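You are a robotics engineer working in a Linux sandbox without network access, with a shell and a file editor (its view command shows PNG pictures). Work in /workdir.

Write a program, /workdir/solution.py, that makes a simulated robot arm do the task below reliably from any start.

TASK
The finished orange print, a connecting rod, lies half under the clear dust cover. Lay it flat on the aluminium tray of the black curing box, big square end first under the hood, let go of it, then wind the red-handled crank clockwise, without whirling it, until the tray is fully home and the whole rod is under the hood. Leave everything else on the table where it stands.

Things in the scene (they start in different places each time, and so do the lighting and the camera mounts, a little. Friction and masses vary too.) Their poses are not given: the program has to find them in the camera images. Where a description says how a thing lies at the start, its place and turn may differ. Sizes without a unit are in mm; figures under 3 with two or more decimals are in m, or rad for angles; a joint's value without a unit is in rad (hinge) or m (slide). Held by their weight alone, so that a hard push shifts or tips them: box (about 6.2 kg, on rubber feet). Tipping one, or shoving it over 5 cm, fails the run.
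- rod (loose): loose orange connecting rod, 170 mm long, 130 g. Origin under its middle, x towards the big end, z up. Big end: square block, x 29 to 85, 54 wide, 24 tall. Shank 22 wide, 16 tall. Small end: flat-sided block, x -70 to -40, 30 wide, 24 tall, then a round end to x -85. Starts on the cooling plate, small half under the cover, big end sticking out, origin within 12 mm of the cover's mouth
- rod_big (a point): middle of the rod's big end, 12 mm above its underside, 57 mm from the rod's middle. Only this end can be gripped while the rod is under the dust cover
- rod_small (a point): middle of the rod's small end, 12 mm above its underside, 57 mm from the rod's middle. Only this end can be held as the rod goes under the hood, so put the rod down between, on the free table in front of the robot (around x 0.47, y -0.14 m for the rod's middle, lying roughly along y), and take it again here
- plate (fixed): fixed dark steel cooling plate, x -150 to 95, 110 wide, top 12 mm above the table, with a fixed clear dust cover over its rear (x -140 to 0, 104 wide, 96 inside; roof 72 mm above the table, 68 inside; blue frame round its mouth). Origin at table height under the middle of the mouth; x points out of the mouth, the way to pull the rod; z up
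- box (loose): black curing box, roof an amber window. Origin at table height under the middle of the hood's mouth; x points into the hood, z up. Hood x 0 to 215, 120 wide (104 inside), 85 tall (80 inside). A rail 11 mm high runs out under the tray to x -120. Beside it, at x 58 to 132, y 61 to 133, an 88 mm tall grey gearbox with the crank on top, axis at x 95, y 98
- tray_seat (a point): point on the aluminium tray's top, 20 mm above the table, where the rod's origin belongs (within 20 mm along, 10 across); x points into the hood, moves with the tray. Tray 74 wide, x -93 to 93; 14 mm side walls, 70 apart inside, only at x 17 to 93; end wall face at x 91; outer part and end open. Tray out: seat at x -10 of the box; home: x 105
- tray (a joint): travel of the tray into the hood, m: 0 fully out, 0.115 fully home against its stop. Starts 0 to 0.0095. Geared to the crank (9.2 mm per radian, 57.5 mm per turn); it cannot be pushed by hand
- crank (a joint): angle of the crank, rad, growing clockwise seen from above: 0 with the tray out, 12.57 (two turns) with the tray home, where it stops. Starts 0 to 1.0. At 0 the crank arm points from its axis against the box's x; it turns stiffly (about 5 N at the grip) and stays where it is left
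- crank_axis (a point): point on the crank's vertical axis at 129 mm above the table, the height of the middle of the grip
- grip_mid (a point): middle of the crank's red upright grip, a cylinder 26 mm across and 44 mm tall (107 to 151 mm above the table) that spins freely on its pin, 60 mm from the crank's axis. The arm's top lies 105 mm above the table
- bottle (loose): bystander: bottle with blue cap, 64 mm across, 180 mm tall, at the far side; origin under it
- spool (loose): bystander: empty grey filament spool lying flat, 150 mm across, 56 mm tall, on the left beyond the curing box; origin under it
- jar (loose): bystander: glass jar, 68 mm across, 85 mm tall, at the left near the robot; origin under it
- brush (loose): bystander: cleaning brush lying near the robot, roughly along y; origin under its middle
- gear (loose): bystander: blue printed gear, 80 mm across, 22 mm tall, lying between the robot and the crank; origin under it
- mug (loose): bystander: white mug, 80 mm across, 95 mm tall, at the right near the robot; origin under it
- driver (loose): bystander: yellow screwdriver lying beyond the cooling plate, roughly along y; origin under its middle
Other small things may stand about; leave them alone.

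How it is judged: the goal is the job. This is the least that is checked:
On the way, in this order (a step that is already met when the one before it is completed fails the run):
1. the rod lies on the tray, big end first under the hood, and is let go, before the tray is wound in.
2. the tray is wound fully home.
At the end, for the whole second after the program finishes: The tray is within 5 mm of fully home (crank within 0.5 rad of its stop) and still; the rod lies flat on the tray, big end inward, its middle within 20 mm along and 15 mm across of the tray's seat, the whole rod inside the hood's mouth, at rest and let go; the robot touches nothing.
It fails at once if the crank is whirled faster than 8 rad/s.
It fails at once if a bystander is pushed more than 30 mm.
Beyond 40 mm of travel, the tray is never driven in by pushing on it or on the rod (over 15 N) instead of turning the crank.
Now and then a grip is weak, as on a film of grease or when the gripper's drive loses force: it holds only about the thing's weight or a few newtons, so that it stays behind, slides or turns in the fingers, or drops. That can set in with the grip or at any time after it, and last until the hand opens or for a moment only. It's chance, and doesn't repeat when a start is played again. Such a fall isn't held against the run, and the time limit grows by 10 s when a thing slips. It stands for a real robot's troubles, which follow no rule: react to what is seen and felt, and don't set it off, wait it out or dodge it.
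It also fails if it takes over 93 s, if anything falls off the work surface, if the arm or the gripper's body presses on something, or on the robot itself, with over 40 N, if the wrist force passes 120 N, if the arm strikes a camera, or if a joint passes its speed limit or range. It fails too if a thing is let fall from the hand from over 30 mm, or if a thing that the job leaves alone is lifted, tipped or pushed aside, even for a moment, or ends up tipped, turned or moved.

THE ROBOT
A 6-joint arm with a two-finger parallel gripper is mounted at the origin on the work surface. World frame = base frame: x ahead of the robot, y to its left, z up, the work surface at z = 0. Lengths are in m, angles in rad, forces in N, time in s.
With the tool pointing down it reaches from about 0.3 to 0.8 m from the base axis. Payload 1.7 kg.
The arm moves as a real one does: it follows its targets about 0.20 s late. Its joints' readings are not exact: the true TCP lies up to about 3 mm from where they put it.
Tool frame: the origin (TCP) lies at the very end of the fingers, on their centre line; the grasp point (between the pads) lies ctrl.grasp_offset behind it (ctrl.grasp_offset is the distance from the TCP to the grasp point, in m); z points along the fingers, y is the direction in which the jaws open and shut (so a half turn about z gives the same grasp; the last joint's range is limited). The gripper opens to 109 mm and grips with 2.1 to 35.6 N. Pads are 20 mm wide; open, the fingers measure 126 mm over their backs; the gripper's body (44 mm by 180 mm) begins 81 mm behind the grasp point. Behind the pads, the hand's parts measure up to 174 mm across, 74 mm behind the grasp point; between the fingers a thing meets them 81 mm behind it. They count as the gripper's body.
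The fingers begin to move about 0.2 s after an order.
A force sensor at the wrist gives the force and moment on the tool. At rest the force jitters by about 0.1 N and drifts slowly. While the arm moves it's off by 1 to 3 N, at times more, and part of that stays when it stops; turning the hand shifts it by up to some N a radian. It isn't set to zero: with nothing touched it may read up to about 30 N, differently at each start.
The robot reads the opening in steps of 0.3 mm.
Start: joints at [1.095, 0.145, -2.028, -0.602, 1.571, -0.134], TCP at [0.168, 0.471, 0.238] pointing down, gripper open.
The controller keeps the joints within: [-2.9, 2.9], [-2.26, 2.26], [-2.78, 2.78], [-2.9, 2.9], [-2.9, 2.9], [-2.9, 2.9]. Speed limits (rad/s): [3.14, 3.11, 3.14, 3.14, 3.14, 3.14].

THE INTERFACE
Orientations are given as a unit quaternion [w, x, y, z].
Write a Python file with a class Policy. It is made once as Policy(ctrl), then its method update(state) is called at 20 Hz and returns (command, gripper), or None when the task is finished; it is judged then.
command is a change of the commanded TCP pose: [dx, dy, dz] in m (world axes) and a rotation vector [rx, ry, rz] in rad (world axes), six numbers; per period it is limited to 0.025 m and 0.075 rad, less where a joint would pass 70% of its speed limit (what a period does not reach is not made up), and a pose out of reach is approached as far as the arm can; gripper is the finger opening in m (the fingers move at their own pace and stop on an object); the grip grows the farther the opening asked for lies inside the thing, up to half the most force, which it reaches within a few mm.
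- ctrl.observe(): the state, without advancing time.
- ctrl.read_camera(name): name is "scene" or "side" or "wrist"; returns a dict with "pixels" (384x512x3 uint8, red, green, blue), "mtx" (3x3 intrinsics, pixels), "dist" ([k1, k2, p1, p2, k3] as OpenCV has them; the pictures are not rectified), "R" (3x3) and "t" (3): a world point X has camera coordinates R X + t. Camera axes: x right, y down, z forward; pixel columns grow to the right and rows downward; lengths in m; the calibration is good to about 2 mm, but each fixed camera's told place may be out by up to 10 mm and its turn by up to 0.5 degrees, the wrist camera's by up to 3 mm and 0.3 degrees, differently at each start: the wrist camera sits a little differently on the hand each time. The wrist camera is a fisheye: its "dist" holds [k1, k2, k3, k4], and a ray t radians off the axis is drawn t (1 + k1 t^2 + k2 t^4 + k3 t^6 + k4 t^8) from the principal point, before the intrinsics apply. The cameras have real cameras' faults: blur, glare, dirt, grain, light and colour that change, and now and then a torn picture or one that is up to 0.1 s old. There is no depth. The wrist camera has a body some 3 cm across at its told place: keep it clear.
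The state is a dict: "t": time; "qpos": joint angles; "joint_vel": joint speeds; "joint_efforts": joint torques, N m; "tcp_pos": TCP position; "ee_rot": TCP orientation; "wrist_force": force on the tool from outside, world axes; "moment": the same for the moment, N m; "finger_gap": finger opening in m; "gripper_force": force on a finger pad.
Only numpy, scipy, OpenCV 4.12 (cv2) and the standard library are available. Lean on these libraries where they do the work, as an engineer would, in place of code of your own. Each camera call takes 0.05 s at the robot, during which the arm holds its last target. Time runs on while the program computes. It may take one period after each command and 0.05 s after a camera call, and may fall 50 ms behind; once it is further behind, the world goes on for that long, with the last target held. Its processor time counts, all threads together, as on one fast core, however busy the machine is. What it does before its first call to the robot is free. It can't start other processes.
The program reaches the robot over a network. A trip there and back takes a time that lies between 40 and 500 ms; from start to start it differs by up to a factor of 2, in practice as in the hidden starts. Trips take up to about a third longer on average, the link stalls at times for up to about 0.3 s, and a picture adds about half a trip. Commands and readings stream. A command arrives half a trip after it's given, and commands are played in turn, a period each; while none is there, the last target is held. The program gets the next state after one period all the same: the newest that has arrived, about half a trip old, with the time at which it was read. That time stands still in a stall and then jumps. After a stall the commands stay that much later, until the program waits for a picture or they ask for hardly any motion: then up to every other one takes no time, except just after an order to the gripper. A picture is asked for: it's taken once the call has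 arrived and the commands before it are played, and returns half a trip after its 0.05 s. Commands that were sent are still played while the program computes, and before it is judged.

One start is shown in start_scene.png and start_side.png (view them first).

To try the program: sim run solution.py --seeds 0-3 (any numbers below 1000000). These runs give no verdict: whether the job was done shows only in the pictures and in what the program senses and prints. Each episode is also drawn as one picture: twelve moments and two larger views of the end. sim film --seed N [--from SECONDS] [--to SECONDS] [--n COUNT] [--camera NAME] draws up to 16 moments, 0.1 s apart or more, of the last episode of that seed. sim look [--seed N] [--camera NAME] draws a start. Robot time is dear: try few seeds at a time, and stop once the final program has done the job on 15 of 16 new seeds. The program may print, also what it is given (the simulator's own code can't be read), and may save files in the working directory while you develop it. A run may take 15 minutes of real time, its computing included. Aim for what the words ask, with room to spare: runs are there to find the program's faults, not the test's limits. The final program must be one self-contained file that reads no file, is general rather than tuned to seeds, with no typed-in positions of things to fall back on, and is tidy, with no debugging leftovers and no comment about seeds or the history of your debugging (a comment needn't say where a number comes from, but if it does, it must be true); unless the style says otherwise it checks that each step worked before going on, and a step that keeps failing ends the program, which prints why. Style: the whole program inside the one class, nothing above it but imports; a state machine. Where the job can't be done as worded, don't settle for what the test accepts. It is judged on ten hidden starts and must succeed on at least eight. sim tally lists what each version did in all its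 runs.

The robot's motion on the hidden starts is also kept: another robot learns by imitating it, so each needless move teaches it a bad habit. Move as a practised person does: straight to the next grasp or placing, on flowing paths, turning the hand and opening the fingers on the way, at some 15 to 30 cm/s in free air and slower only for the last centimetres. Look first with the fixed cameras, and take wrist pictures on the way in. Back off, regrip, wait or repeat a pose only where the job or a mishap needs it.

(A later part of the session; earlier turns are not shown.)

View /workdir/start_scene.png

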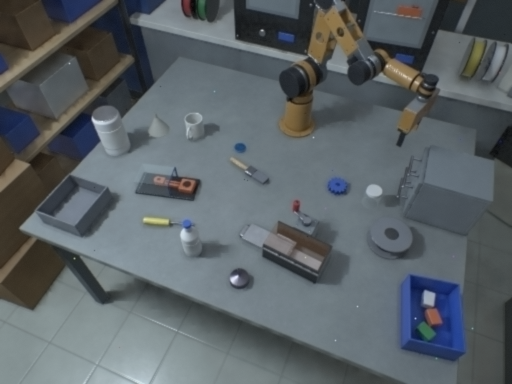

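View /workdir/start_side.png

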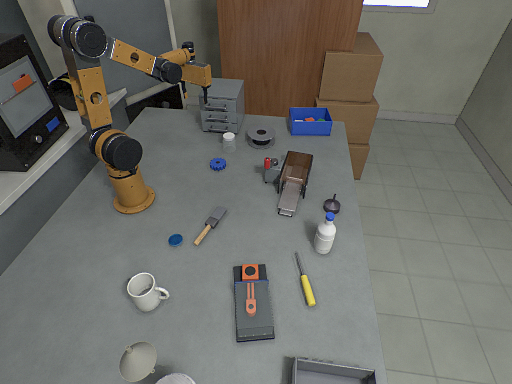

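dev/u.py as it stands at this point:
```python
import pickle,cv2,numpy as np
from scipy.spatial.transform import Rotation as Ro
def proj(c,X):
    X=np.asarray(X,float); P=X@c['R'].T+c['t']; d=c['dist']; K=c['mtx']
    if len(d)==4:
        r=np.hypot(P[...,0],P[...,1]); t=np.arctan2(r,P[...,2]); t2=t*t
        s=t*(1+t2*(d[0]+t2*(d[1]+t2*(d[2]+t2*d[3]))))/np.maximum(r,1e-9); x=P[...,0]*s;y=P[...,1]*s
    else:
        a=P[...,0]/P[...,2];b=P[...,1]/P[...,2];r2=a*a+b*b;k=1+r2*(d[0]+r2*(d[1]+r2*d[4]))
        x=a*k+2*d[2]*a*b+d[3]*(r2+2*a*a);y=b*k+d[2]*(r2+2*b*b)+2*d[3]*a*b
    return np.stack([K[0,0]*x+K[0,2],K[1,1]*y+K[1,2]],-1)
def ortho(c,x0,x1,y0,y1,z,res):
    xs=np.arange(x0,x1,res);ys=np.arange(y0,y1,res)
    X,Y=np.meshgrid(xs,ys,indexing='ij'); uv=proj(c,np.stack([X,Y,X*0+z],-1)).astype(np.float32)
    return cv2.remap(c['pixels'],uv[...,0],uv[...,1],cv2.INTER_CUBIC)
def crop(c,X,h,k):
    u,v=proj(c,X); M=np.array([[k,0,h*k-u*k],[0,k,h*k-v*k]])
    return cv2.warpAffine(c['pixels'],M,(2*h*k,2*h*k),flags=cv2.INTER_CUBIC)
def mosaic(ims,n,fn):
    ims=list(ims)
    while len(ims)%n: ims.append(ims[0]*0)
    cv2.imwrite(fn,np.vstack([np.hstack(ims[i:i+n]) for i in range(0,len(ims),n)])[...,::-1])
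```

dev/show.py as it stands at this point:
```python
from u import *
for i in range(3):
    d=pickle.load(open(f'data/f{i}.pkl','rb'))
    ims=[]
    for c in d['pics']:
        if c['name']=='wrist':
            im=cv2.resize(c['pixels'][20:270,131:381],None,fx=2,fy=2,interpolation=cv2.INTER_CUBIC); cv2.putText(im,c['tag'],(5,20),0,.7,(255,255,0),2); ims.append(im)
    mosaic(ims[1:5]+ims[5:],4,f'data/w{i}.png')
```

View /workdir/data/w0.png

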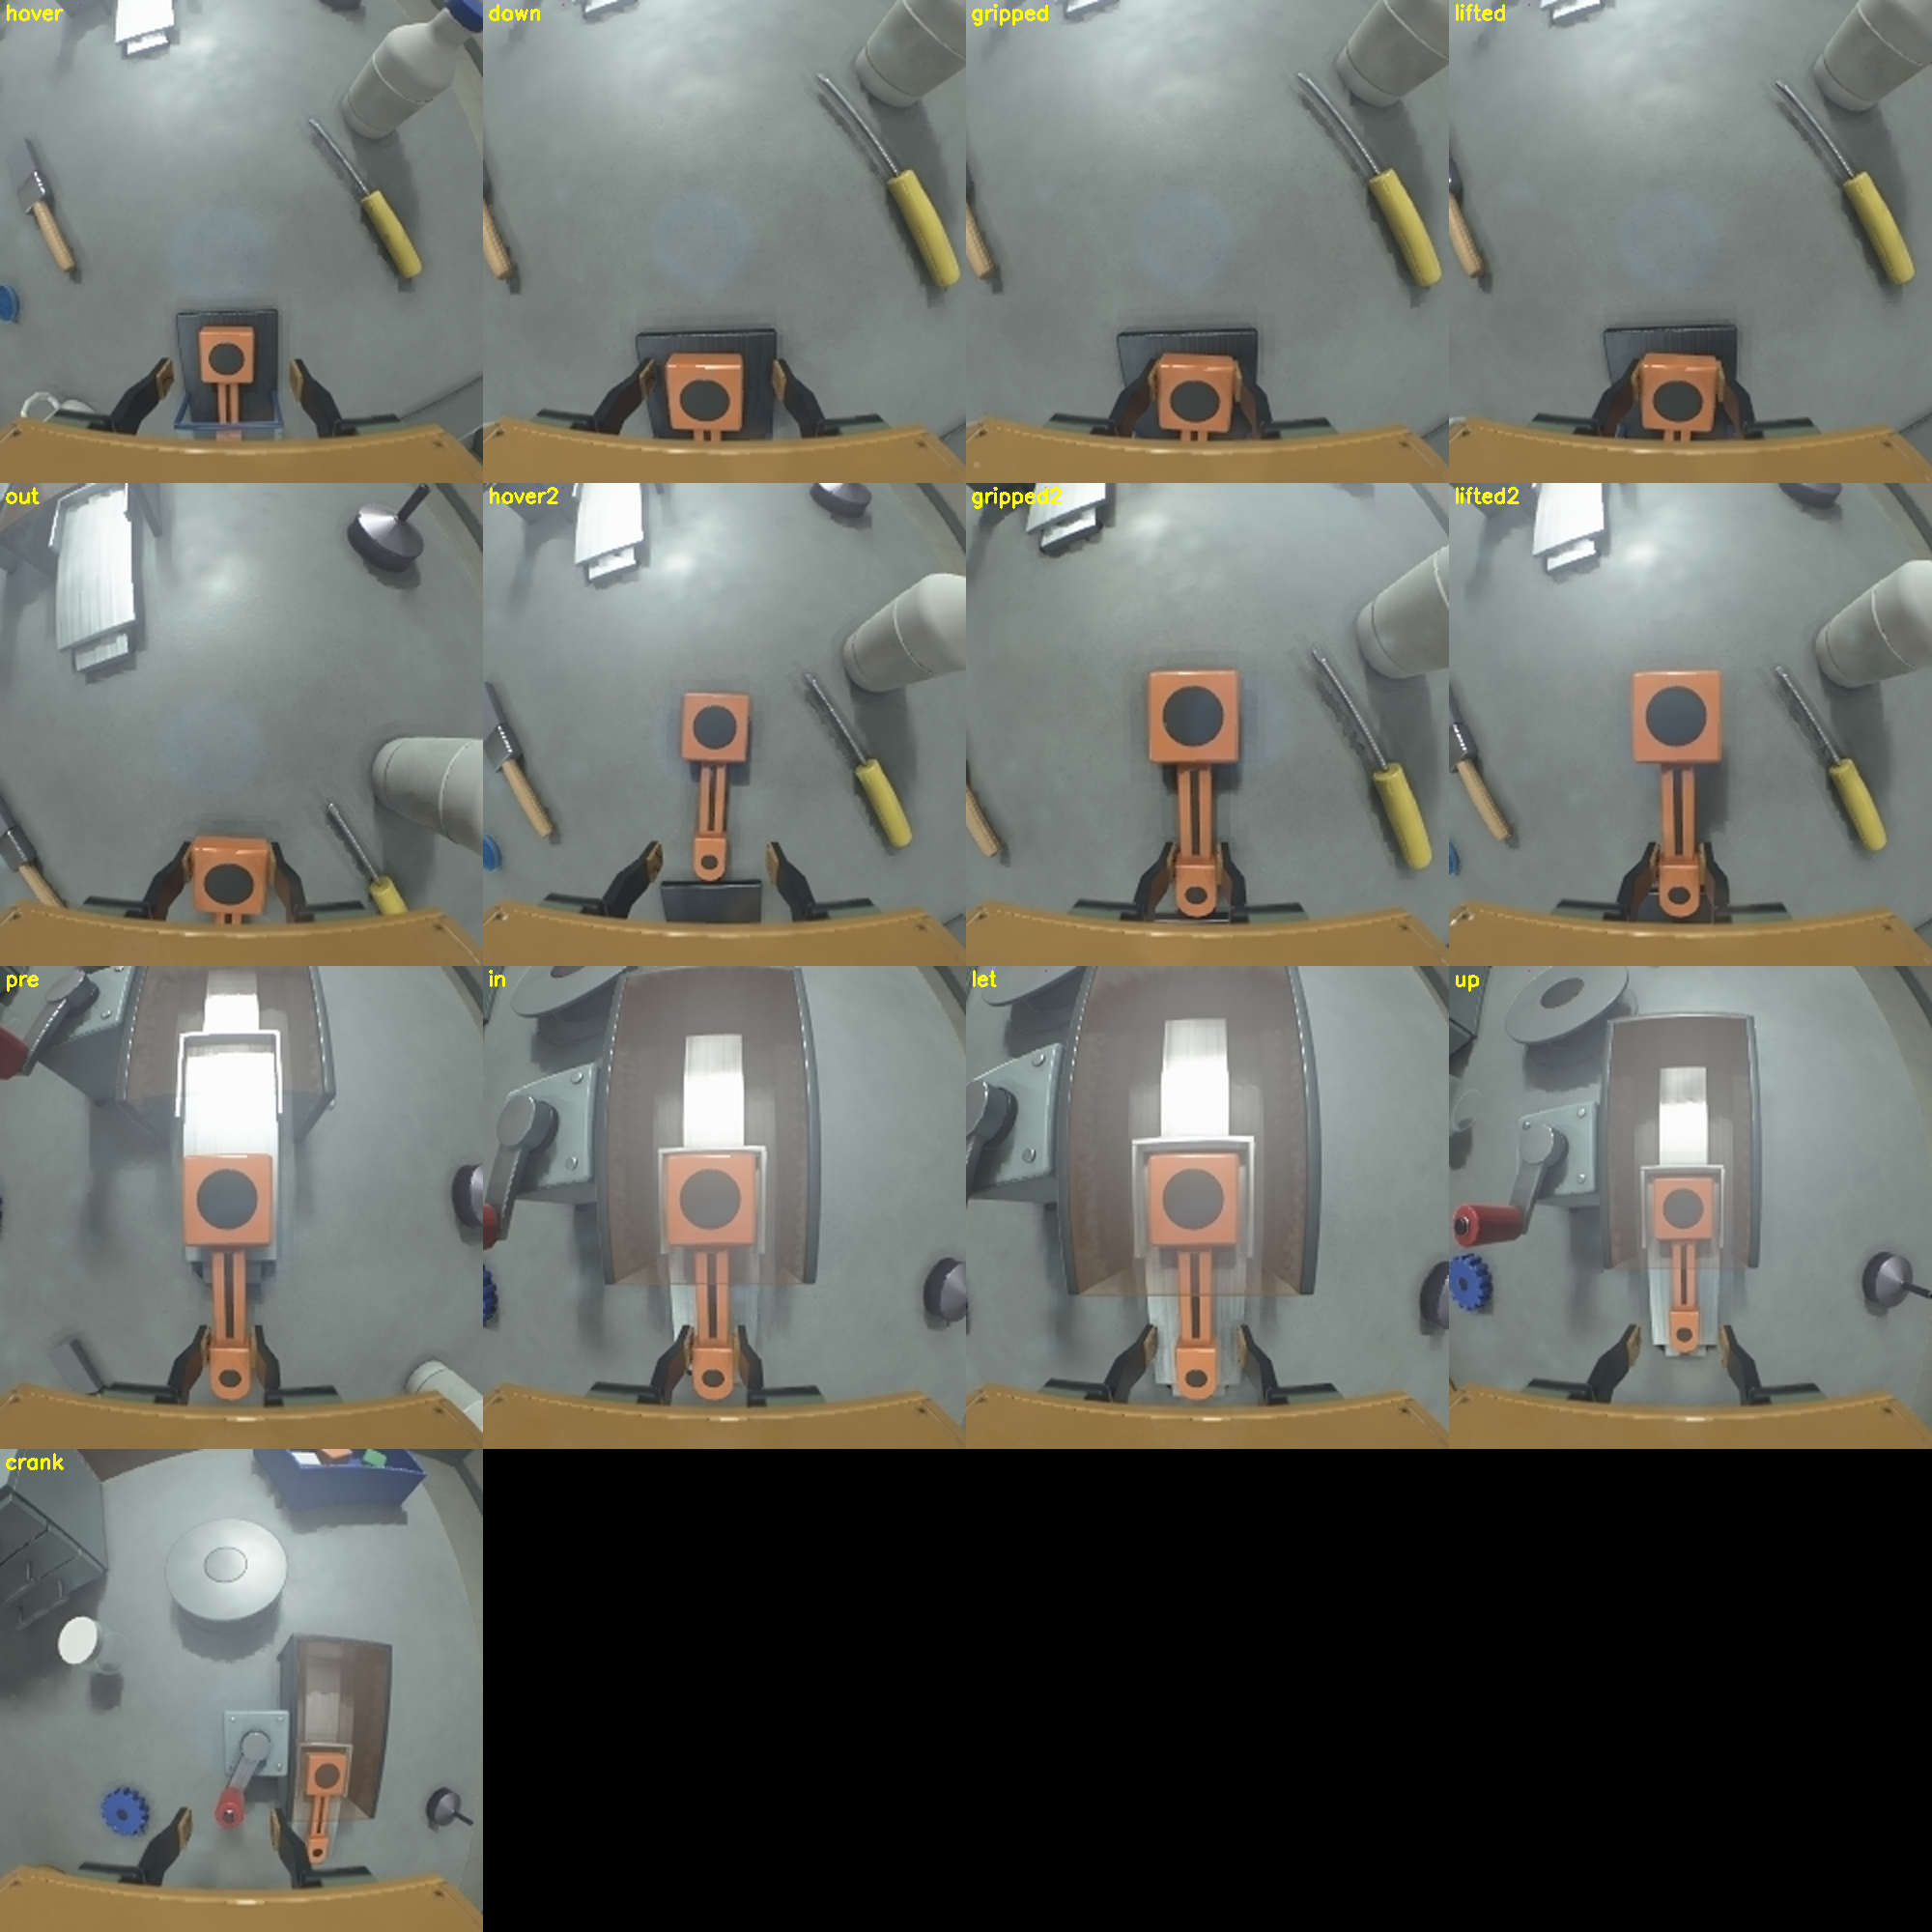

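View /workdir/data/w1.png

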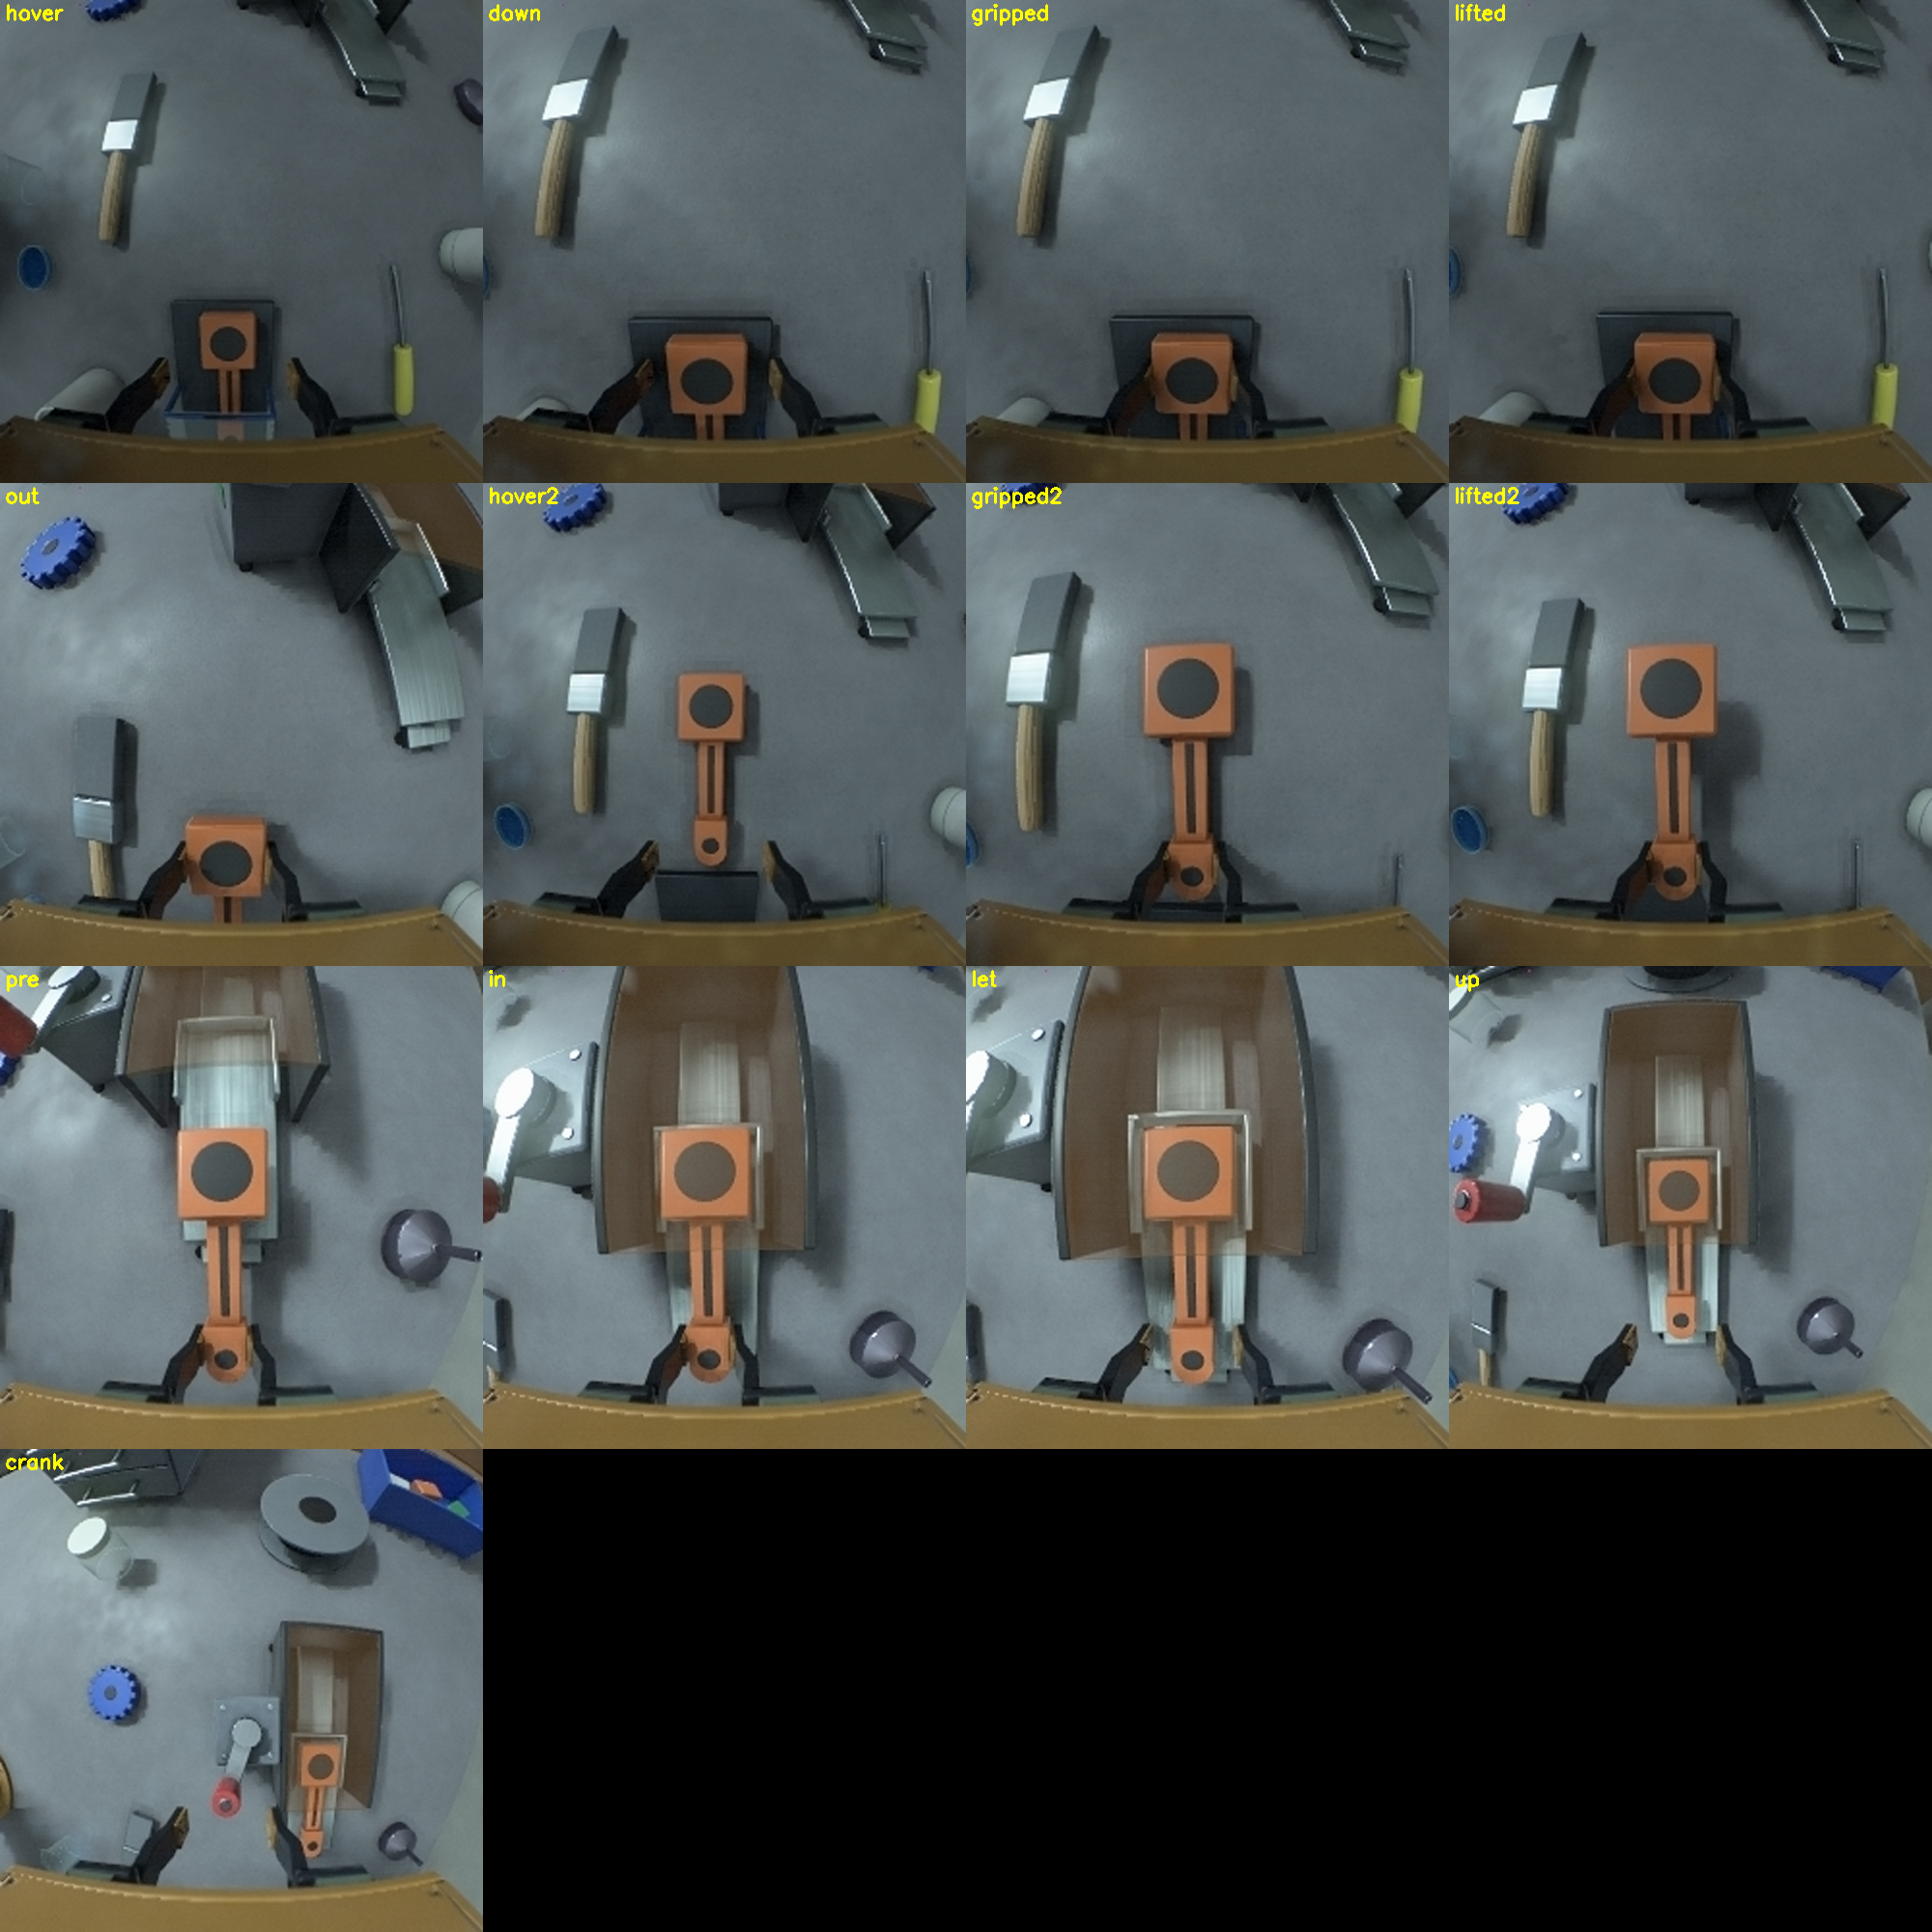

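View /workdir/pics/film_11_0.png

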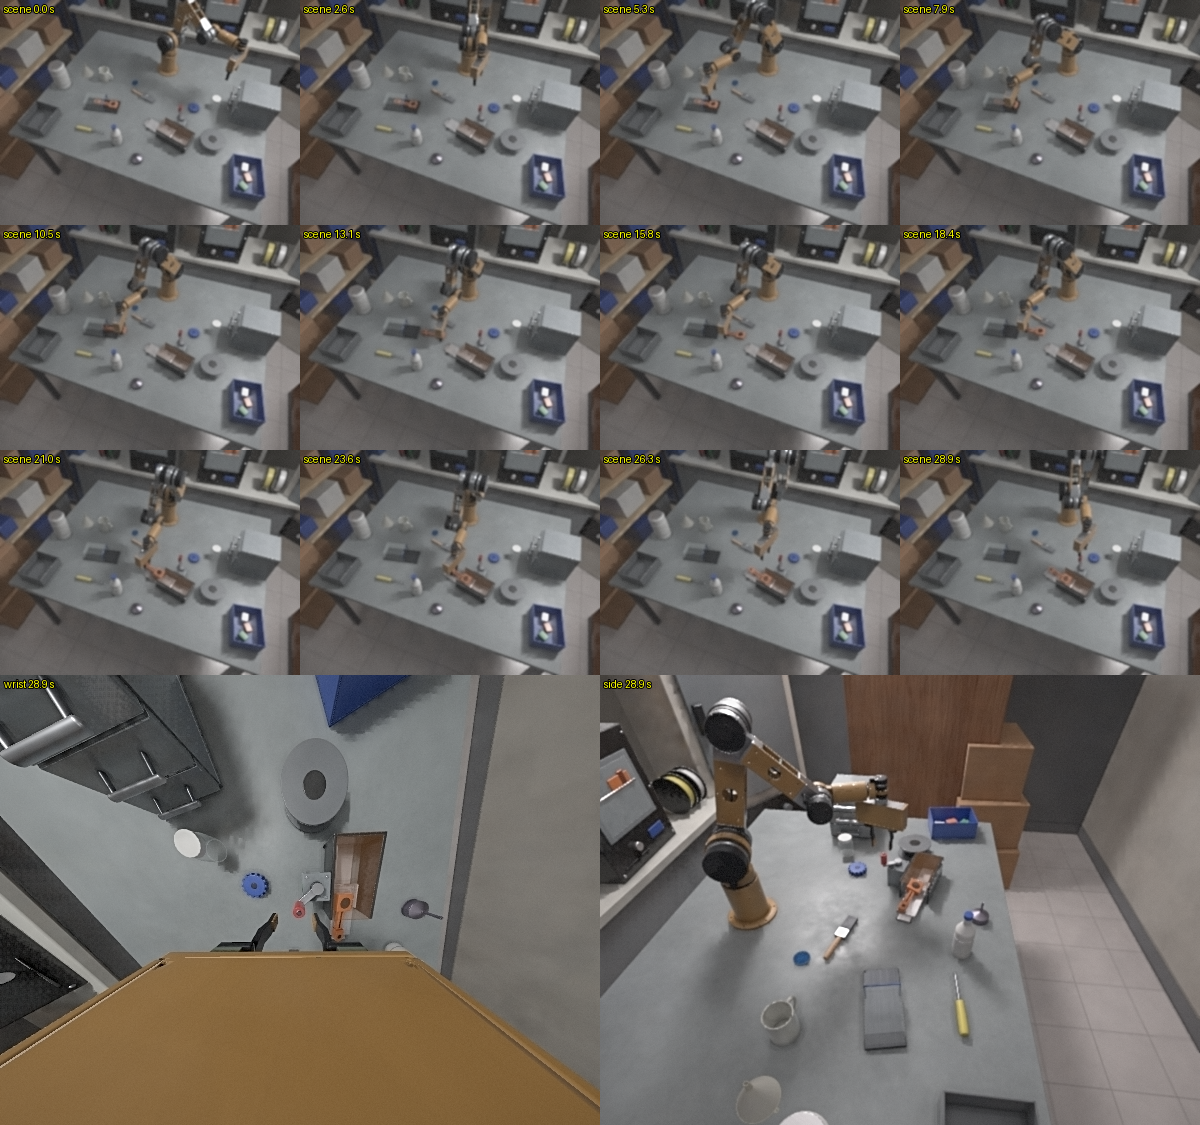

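```bash
cd /workdir; cat > dev/plot.py <<'E'
from u import *
import sys
def plot(L,fn,t0=0,t1=99):
    L=[l for l in L if t0<=l['t']<=t1]
    t=np.array([l['t'] for l in L]);A=lambda k:np.array([l[k] for l in L]).reshape(len(L),-1)
    rows=[('pos',A('tcp_pos')-A('tcp_pos')[-1]),('cmd-pos mm',(A('cmd')[:,:3]-A('tcp_pos'))*1e3),('F',A('wrist_force')-A('wrist_force')[0]),('M',A('moment')-A('moment')[0]),('gap',np.c_[A('finger_gap'),A('grip')]*1e3),('gf',A('gripper_force'))]
    W,H=1700,220;out=[]
    for n,y in rows:
        im=np.full((H,W,3),255,np.uint8);lo,hi=y.min(),y.max()+1e-6
        for s in np.arange(np.ceil(t[0]),t[-1]):
            x=int((s-t[0])/(t[-1]-t[0])*(W-1));cv2.line(im,(x,0),(x,H),(225,225,225));cv2.putText(im,str(int(s)),(x,H-3),0,.4,(0,0,0))
        y0=int(H-10-(0-lo)/(hi-lo)*(H-20));cv2.line(im,(0,y0),(W,y0),(200,200,200))
        for j in range(y.shape[1]):
            cv2.polylines(im,[np.c_[(t-t[0])/(t[-1]-t[0])*(W-1),H-10-(y[:,j]-lo)/(hi-lo)*(H-20)].astype(np.int32)],False,[(255,0,0),(0,160,0),(0,0,255)][j],1,cv2.LINE_AA)
        cv2.putText(im,f'{n} {lo:.3f}..{hi:.3f}',(5,15),0,.55,(0,0,0));im[-1]=0;out.append(im)
    mosaic(out,1,fn)
if __name__=='__main__':
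    plot(pickle.load(open(sys.argv[1],'rb'))['log'],'data/p.png',*map(float,sys.argv[2:]))
E
python3 dev/plot.py data/f1.pkl; cat > dev/show.py <<'E'
from u import *
for i in range(3):
    d=pickle.load(open(f'data/f{i}.pkl','rb'))
    for c in d['pics']:
        if c['name']=='wrist':
            o=[]
            for k in('before','after'):
                st=c[k];R=Ro.from_quat(st['ee_rot'],scalar_first=True).as_matrix()
                o.append(np.round(1e3*R.T@(-c['R'].T@c['t']-st['tcp_pos']),1))
            print(c['tag'],c['before']['t'],c['after']['t'],*o,np.round(1e3*(c['cmd'][:3]-st['tcp_pos']),1),np.round(st['wrist_force']-d['log'][0]['wrist_force'],1),np.round(st['moment']-d['log'][0]['moment'],3),round(st['finger_gap'],4),round(st['gripper_force'],1))
E
python3 dev/show.py
```

View /workdir/data/p.png

```text
hover_moving 5.9333 6.0917 [  77.4    9.9 -144.3] [  77.3   10.4 -178.3] [ -0.4  -0.3 -12.9] [-1.  -0.4 -0.7] [-0.009  0.001  0.004] 0.0901 0.0
hover 6.5917 6.75 [  77.4   10.  -162.4] [  77.4   10.2 -163.1] [-0.3 -0.3 -1.2] [ 0.3 -0.2 -0.1] [-0.001  0.003 -0.002] 0.0901 0.0
down 8.0 8.1583 [  77.4   10.1 -162.5] [  77.4   10.  -162.8] [ 0.8 -1.2 -0.5] [ 0.2 -0.2  0.3] [ 0.001  0.003 -0.006] 0.0901 0.0
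gripped 9.3083 9.4667 [  77.4   10.1 -162.8] [  77.4   10.1 -162.8] [-0.2 -0.4 -0.9] [-0.1 -0.1 -0.8] [ 0.013  0.025 -0.028] 0.0545 17.5
lifted 10.3667 10.55 [  77.4   10.1 -162.8] [  77.4   10.1 -162.7] [-1.   0.2 -1.4] [ 0.1 -0.2 -1.9] [ 0.084 -0.026 -0.007] 0.0545 17.5
out 12.45 12.6083 [  77.6   10.1 -162.4] [  77.2   10.1 -163. ] [-0.3 -0.1 -1.1] [ 0.  -0.7 -1.7] [ 0.088 -0.029 -0.008] 0.0545 17.5
hover2 15.6083 15.7667 [  77.    10.3 -163.1] [  77.8   10.  -162.6] [-0.2 -1.7 -0.1] [-0.1  0.4  0.3] [-0.003 -0.006 -0.006] 0.0799 0.0
gripped2 17.9083 18.075 [  77.4   10.1 -162.8] [  77.4   10.1 -162.8] [-0.3 -0.4 -0.9] [ 0.2 -0.4 -0.2] [ 0.012 -0.055 -0.02 ] 0.0299 17.8
lifted2 19.175 19.35 [  77.4   10.2 -163.3] [  77.4   10.1 -162.5] [-0.2 -0.4 -0.6] [-0.  -0.2 -1.5] [-0.069  0.015 -0.009] 0.0299 17.8
pre 21.9 22.0583 [  77.5   10.1 -162.8] [  77.3   10.2 -162.8] [-0.2 -0.1 -0.8] [ 0.4 -0.8 -1.6] [-0.122  0.034 -0.015] 0.0299 17.8
in 23.9583 24.1 [  77.5   10.1 -162.8] [  77.3   10.1 -162.8] [-0.2 -0.2 -0.8] [-0.  -0.5 -1.2] [-0.122  0.028 -0.005] 0.0299 17.8
let 25.9583 26.1083 [  77.4   10.1 -162.8] [  77.4   10.1 -162.8] [-0.4 -0.5 -1. ] [ 0.  -0.5  0. ] [-0.051  0.015 -0.01 ] 0.06 0.0
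up 26.9 27.0667 [  77.4   10.  -162.8] [  77.4   10.1 -162.2] [ 0.4 -0.4  1.4] [-0.2 -0.1 -0.1] [-0.04   0.02  -0.013] 0.06 0.0
crank 28.7167 28.8667 [  77.4   10.1 -162.8] [  77.2   10.5 -162.6] [-0.4  0.2 -0.4] [ 0.8 -0.4  0.3] [-0.044  0.022 -0.006] 0.06 0.0
hover_moving 5.5083 5.6583 [  77.5    9.9 -142.1] [  77.3   10.3 -175.7] [ -0.8  -0.1 -15.3] [ 0.7  0.3 -1. ] [-0.023 -0.051  0.075] 0.0901 0.0
hover 6.1583 6.2833 [  77.4   10.  -162.5] [  77.4   10.2 -163.1] [-0.4 -0.3 -1.4] [-0.3  0.5 -0.2] [-0.019 -0.036  0.08 ] 0.0901 0.0
down 7.5333 7.65 [  77.4   10.1 -162.7] [  77.5    9.9 -162.7] [ 0.7 -1.1 -0.8] [0.  0.  0.1] [-0.021 -0.042  0.069] 0.0901 0.0
gripped 8.7917 8.925 [  77.4   10.1 -162.8] [  77.4   10.1 -162.8] [-0.2 -0.4 -0.9] [ 0.   0.3 -0.6] [-0.011 -0.036  0.047] 0.054 17.7
lifted 9.8167 9.9333 [  77.4   10.1 -162.8] [  77.2   10.3 -163. ] [-0.8 -0.  -1.1] [ 0.3  0.7 -1.6] [ 0.048 -0.044  0.078] 0.054 17.7
out 11.8333 11.9667 [  77.4   10.1 -162.8] [  77.1   10.1 -162.8] [-0.2 -0.1 -0.8] [ 0.4 -0.2 -1.8] [ 0.042 -0.046  0.075] 0.054 17.7
hover2 14.925 15.05 [  77.1   10.1 -162.8] [  77.8   10.1 -162.8] [-0.3 -1.5 -0.9] [-0.1  0.7 -0. ] [-0.022 -0.039  0.078] 0.0799 0.0
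gripped2 17.2 17.3583 [  77.4   10.1 -162.8] [  77.4   10.1 -162.8] [-0.3 -0.4 -0.9] [0.2 0.2 1.1] [-0.005 -0.137  0.06 ] 0.0299 17.8
lifted2 18.4583 18.575 [  77.4   10.1 -162.8] [  77.4   10.1 -162.5] [-0.1 -0.4 -0.5] [ 0.3  0.1 -1.6] [-0.135 -0.049  0.067] 0.0299 17.8
pre 20.9583 21.0833 [  77.4   10.2 -162.8] [  77.3   10.1 -162.9] [-0.1 -0.2 -0.9] [-0.  -0.1 -1.5] [-0.134 -0.091  0.14 ] 0.0299 17.8
in 22.975 23.1 [  77.5   10.1 -162.8] [  77.3   10.1 -162.8] [-0.2 -0.2 -0.8] [ 0.3  0.6 -1.4] [-0.132 -0.09   0.121] 0.0299 17.8
let 24.9417 25.075 [  77.4   10.1 -162.8] [  77.4   10.1 -162.8] [ 0.1 -0.4 -0.3] [0.6 0.4 0.2] [-0.03  -0.07   0.139] 0.06 0.0
up 25.875 25.9917 [  77.4   10.  -162.9] [  77.4   10.2 -162.3] [ 0.4 -0.4  1.8] [0.4 0.3 0.1] [-0.027 -0.079  0.132] 0.06 0.0
crank 27.6417 27.7917 [  77.9    9.2 -162.3] [  77.2   10.6 -163.1] [-0.8  0.  -0.2] [0.3 0.4 0.6] [-0.02  -0.072  0.128] 0.06 0.0
hover_moving 5.3 5.4333 [  77.5   10.  -148.7] [  77.2   10.4 -177. ] [ -0.8  -0.2 -13.9] [-0.5 -0.1 -1.2] [ 0.094 -0.042  0.012] 0.0901 0.0
hover 5.9333 6.0583 [  77.4   10.  -162.5] [  77.4   10.2 -163.1] [-0.4 -0.3 -1.3] [-0.2  0.2 -0.1] [ 0.116 -0.039  0.008] 0.0901 0.0
down 7.3083 7.4333 [  77.4   10.1 -162.6] [  77.6    9.9 -162.7] [ 0.8 -1.  -0.8] [-0.2  0.1 -0.3] [ 0.113 -0.046  0.01 ] 0.0901 0.0
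gripped 8.5833 8.7083 [  77.4   10.1 -162.8] [  77.4   10.1 -162.8] [-0.2 -0.4 -0.9] [-0.   0.1  0.1] [ 0.116 -0.034 -0.013] 0.054 17.7
lifted 9.6167 9.775 [  77.4   10.1 -162.9] [  77.3   10.3 -162.9] [-0.9 -0.  -1.2] [-0.4 -0.1 -1.3] [ 0.166 -0.03   0.01 ] 0.054 17.7
out 11.6333 11.75 [  77.5   10.1 -162.8] [  77.3   10.1 -162.8] [-0.2 -0.1 -0.8] [-0.3 -0.2 -1.4] [ 0.179 -0.034  0.004] 0.054 17.8
hover2 14.725 14.85 [  77.    10.1 -162.8] [  77.7   10.1 -162.8] [-0.2 -1.5 -0.9] [-0.4  0.1 -0.3] [ 0.124 -0.047  0.007] 0.0799 0.0
gripped2 17.0083 17.15 [  77.4   10.1 -162.8] [  77.4   10.1 -162.8] [-0.3 -0.4 -0.9] [-1.4  0.4  1.4] [0.183 0.069 0.023] 0.0299 17.8
lifted2 18.2417 18.375 [  77.4   10.1 -163. ] [  77.4   10.1 -162.6] [-0.2 -0.4 -0.5] [-0.1  0.2 -1. ] [ 0.036 -0.055  0.01 ] 0.0299 17.8
pre 20.0083 20.1333 [  77.6   10.2 -162.7] [  77.1   10.  -162.9] [ 0.1  0.1 -0.9] [-0.2  0.3 -1. ] [-0.042  0.016 -0.003] 0.0299 17.8
in 22.0333 22.15 [  77.4   10.1 -162.8] [  77.3   10.1 -162.8] [-0.2 -0.2 -0.8] [-0.3  0.5 -1.3] [-0.044  0.009 -0.008] 0.0299 17.8
let 24.0167 24.325 [  77.3    9.9 -162.5] [  77.5   10.4 -163.2] [-0.1 -0.4 -0.1] [ 0.2 -0.1  0.1] [-0.002 -0.019 -0.002] 0.06 0.0
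up 25.125 25.2583 [  77.4   10.3 -163.3] [  77.3    9.9 -161.9] [ 1.3 -0.4  2.2] [-0.1 -0.2 -0.3] [ 0.009 -0.016 -0.012] 0.06 0.0
crank 26.9167 27.325 [  78.3    8.9 -163.3] [  77.3   10.2 -162.7] [-0.3 -0.1 -0.7] [ 0.4  0.5 -0.1] [ 0.013 -0.022 -0.003] 0.06 0.0
```

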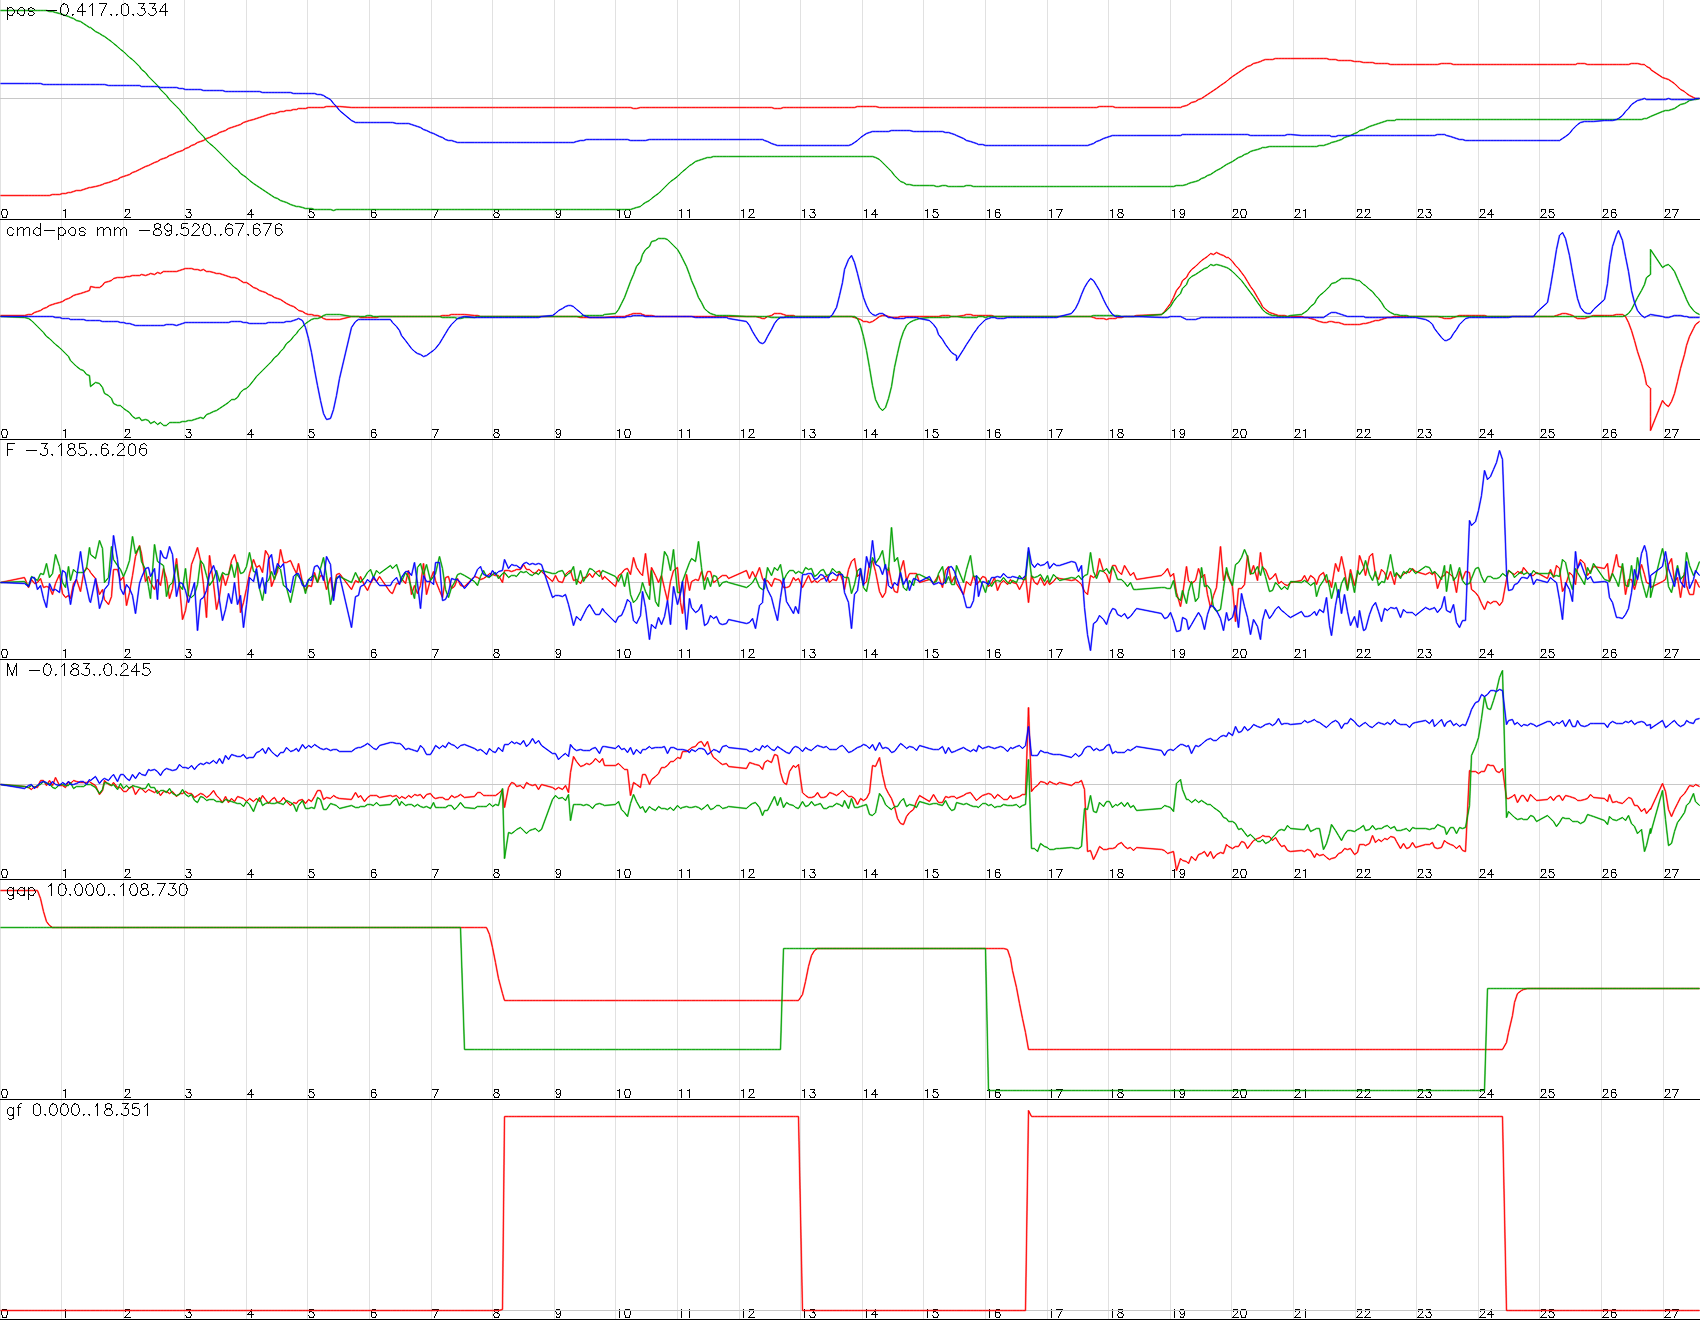

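```bash
cd /workdir; cat > dev/show.py <<'E'
from u import *
def ort(c,o,z,x0,x1,y0,y1,res):
    X,Y=np.meshgrid(np.arange(x0,x1,res),np.arange(y1,y0,-res));a=o[2]
    P=np.stack([o[0]+X*np.cos(a)-Y*np.sin(a),o[1]+X*np.sin(a)+Y*np.cos(a),X*0+z],-1);uv=proj(c,P).astype(np.float32)
    im=cv2.remap(c['pixels'],uv[...,0],uv[...,1],cv2.INTER_CUBIC)
    for x in np.arange(x0,x1,.01): cv2.line(im,(int((x-x0)/res),0),(int((x-x0)/res),8),(255,255,0))
    for x in np.arange(y0,y1,.01): cv2.line(im,(0,int((x-y0)/res)),(8,int((x-y0)/res)),(255,255,0))
    return im
ims=[]
for i in (1,2):
    d=pickle.load(open(f'data/f{i}.pkl','rb'));P={c['tag']:c for c in d['pics'] if c['name']=='wrist'};b=d['est'][1][1:]
    ims+=[ort(P['up'],b,0.085,-0.15,0.25,-0.08,0.17,0.0005),ort(P['crank'],b,0.088,-0.15,0.25,-0.08,0.17,0.0005)]
    ims+=[ort(P['pre'],b,0.02,-0.15,0.25,-0.08,0.17,0.0005),ort(P['let'],b,0.044,-0.1,0.1,-0.0625,0.0625,0.00025)[:500,:800]]
mosaic([i[:500,:800] for i in ims],2,'data/a.png')
L=pickle.load(open(f'data/f0.pkl','rb'))['log']
for l in L:
    f=l['wrist_force']-L[0]['wrist_force']
    if np.linalg.norm(f)>5: print(l['t'],f.round(1),l['tcp_pos'].round(4),l['cmd'].round(4))
E
python3 dev/show.py
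```

View /workdir/data/a.png

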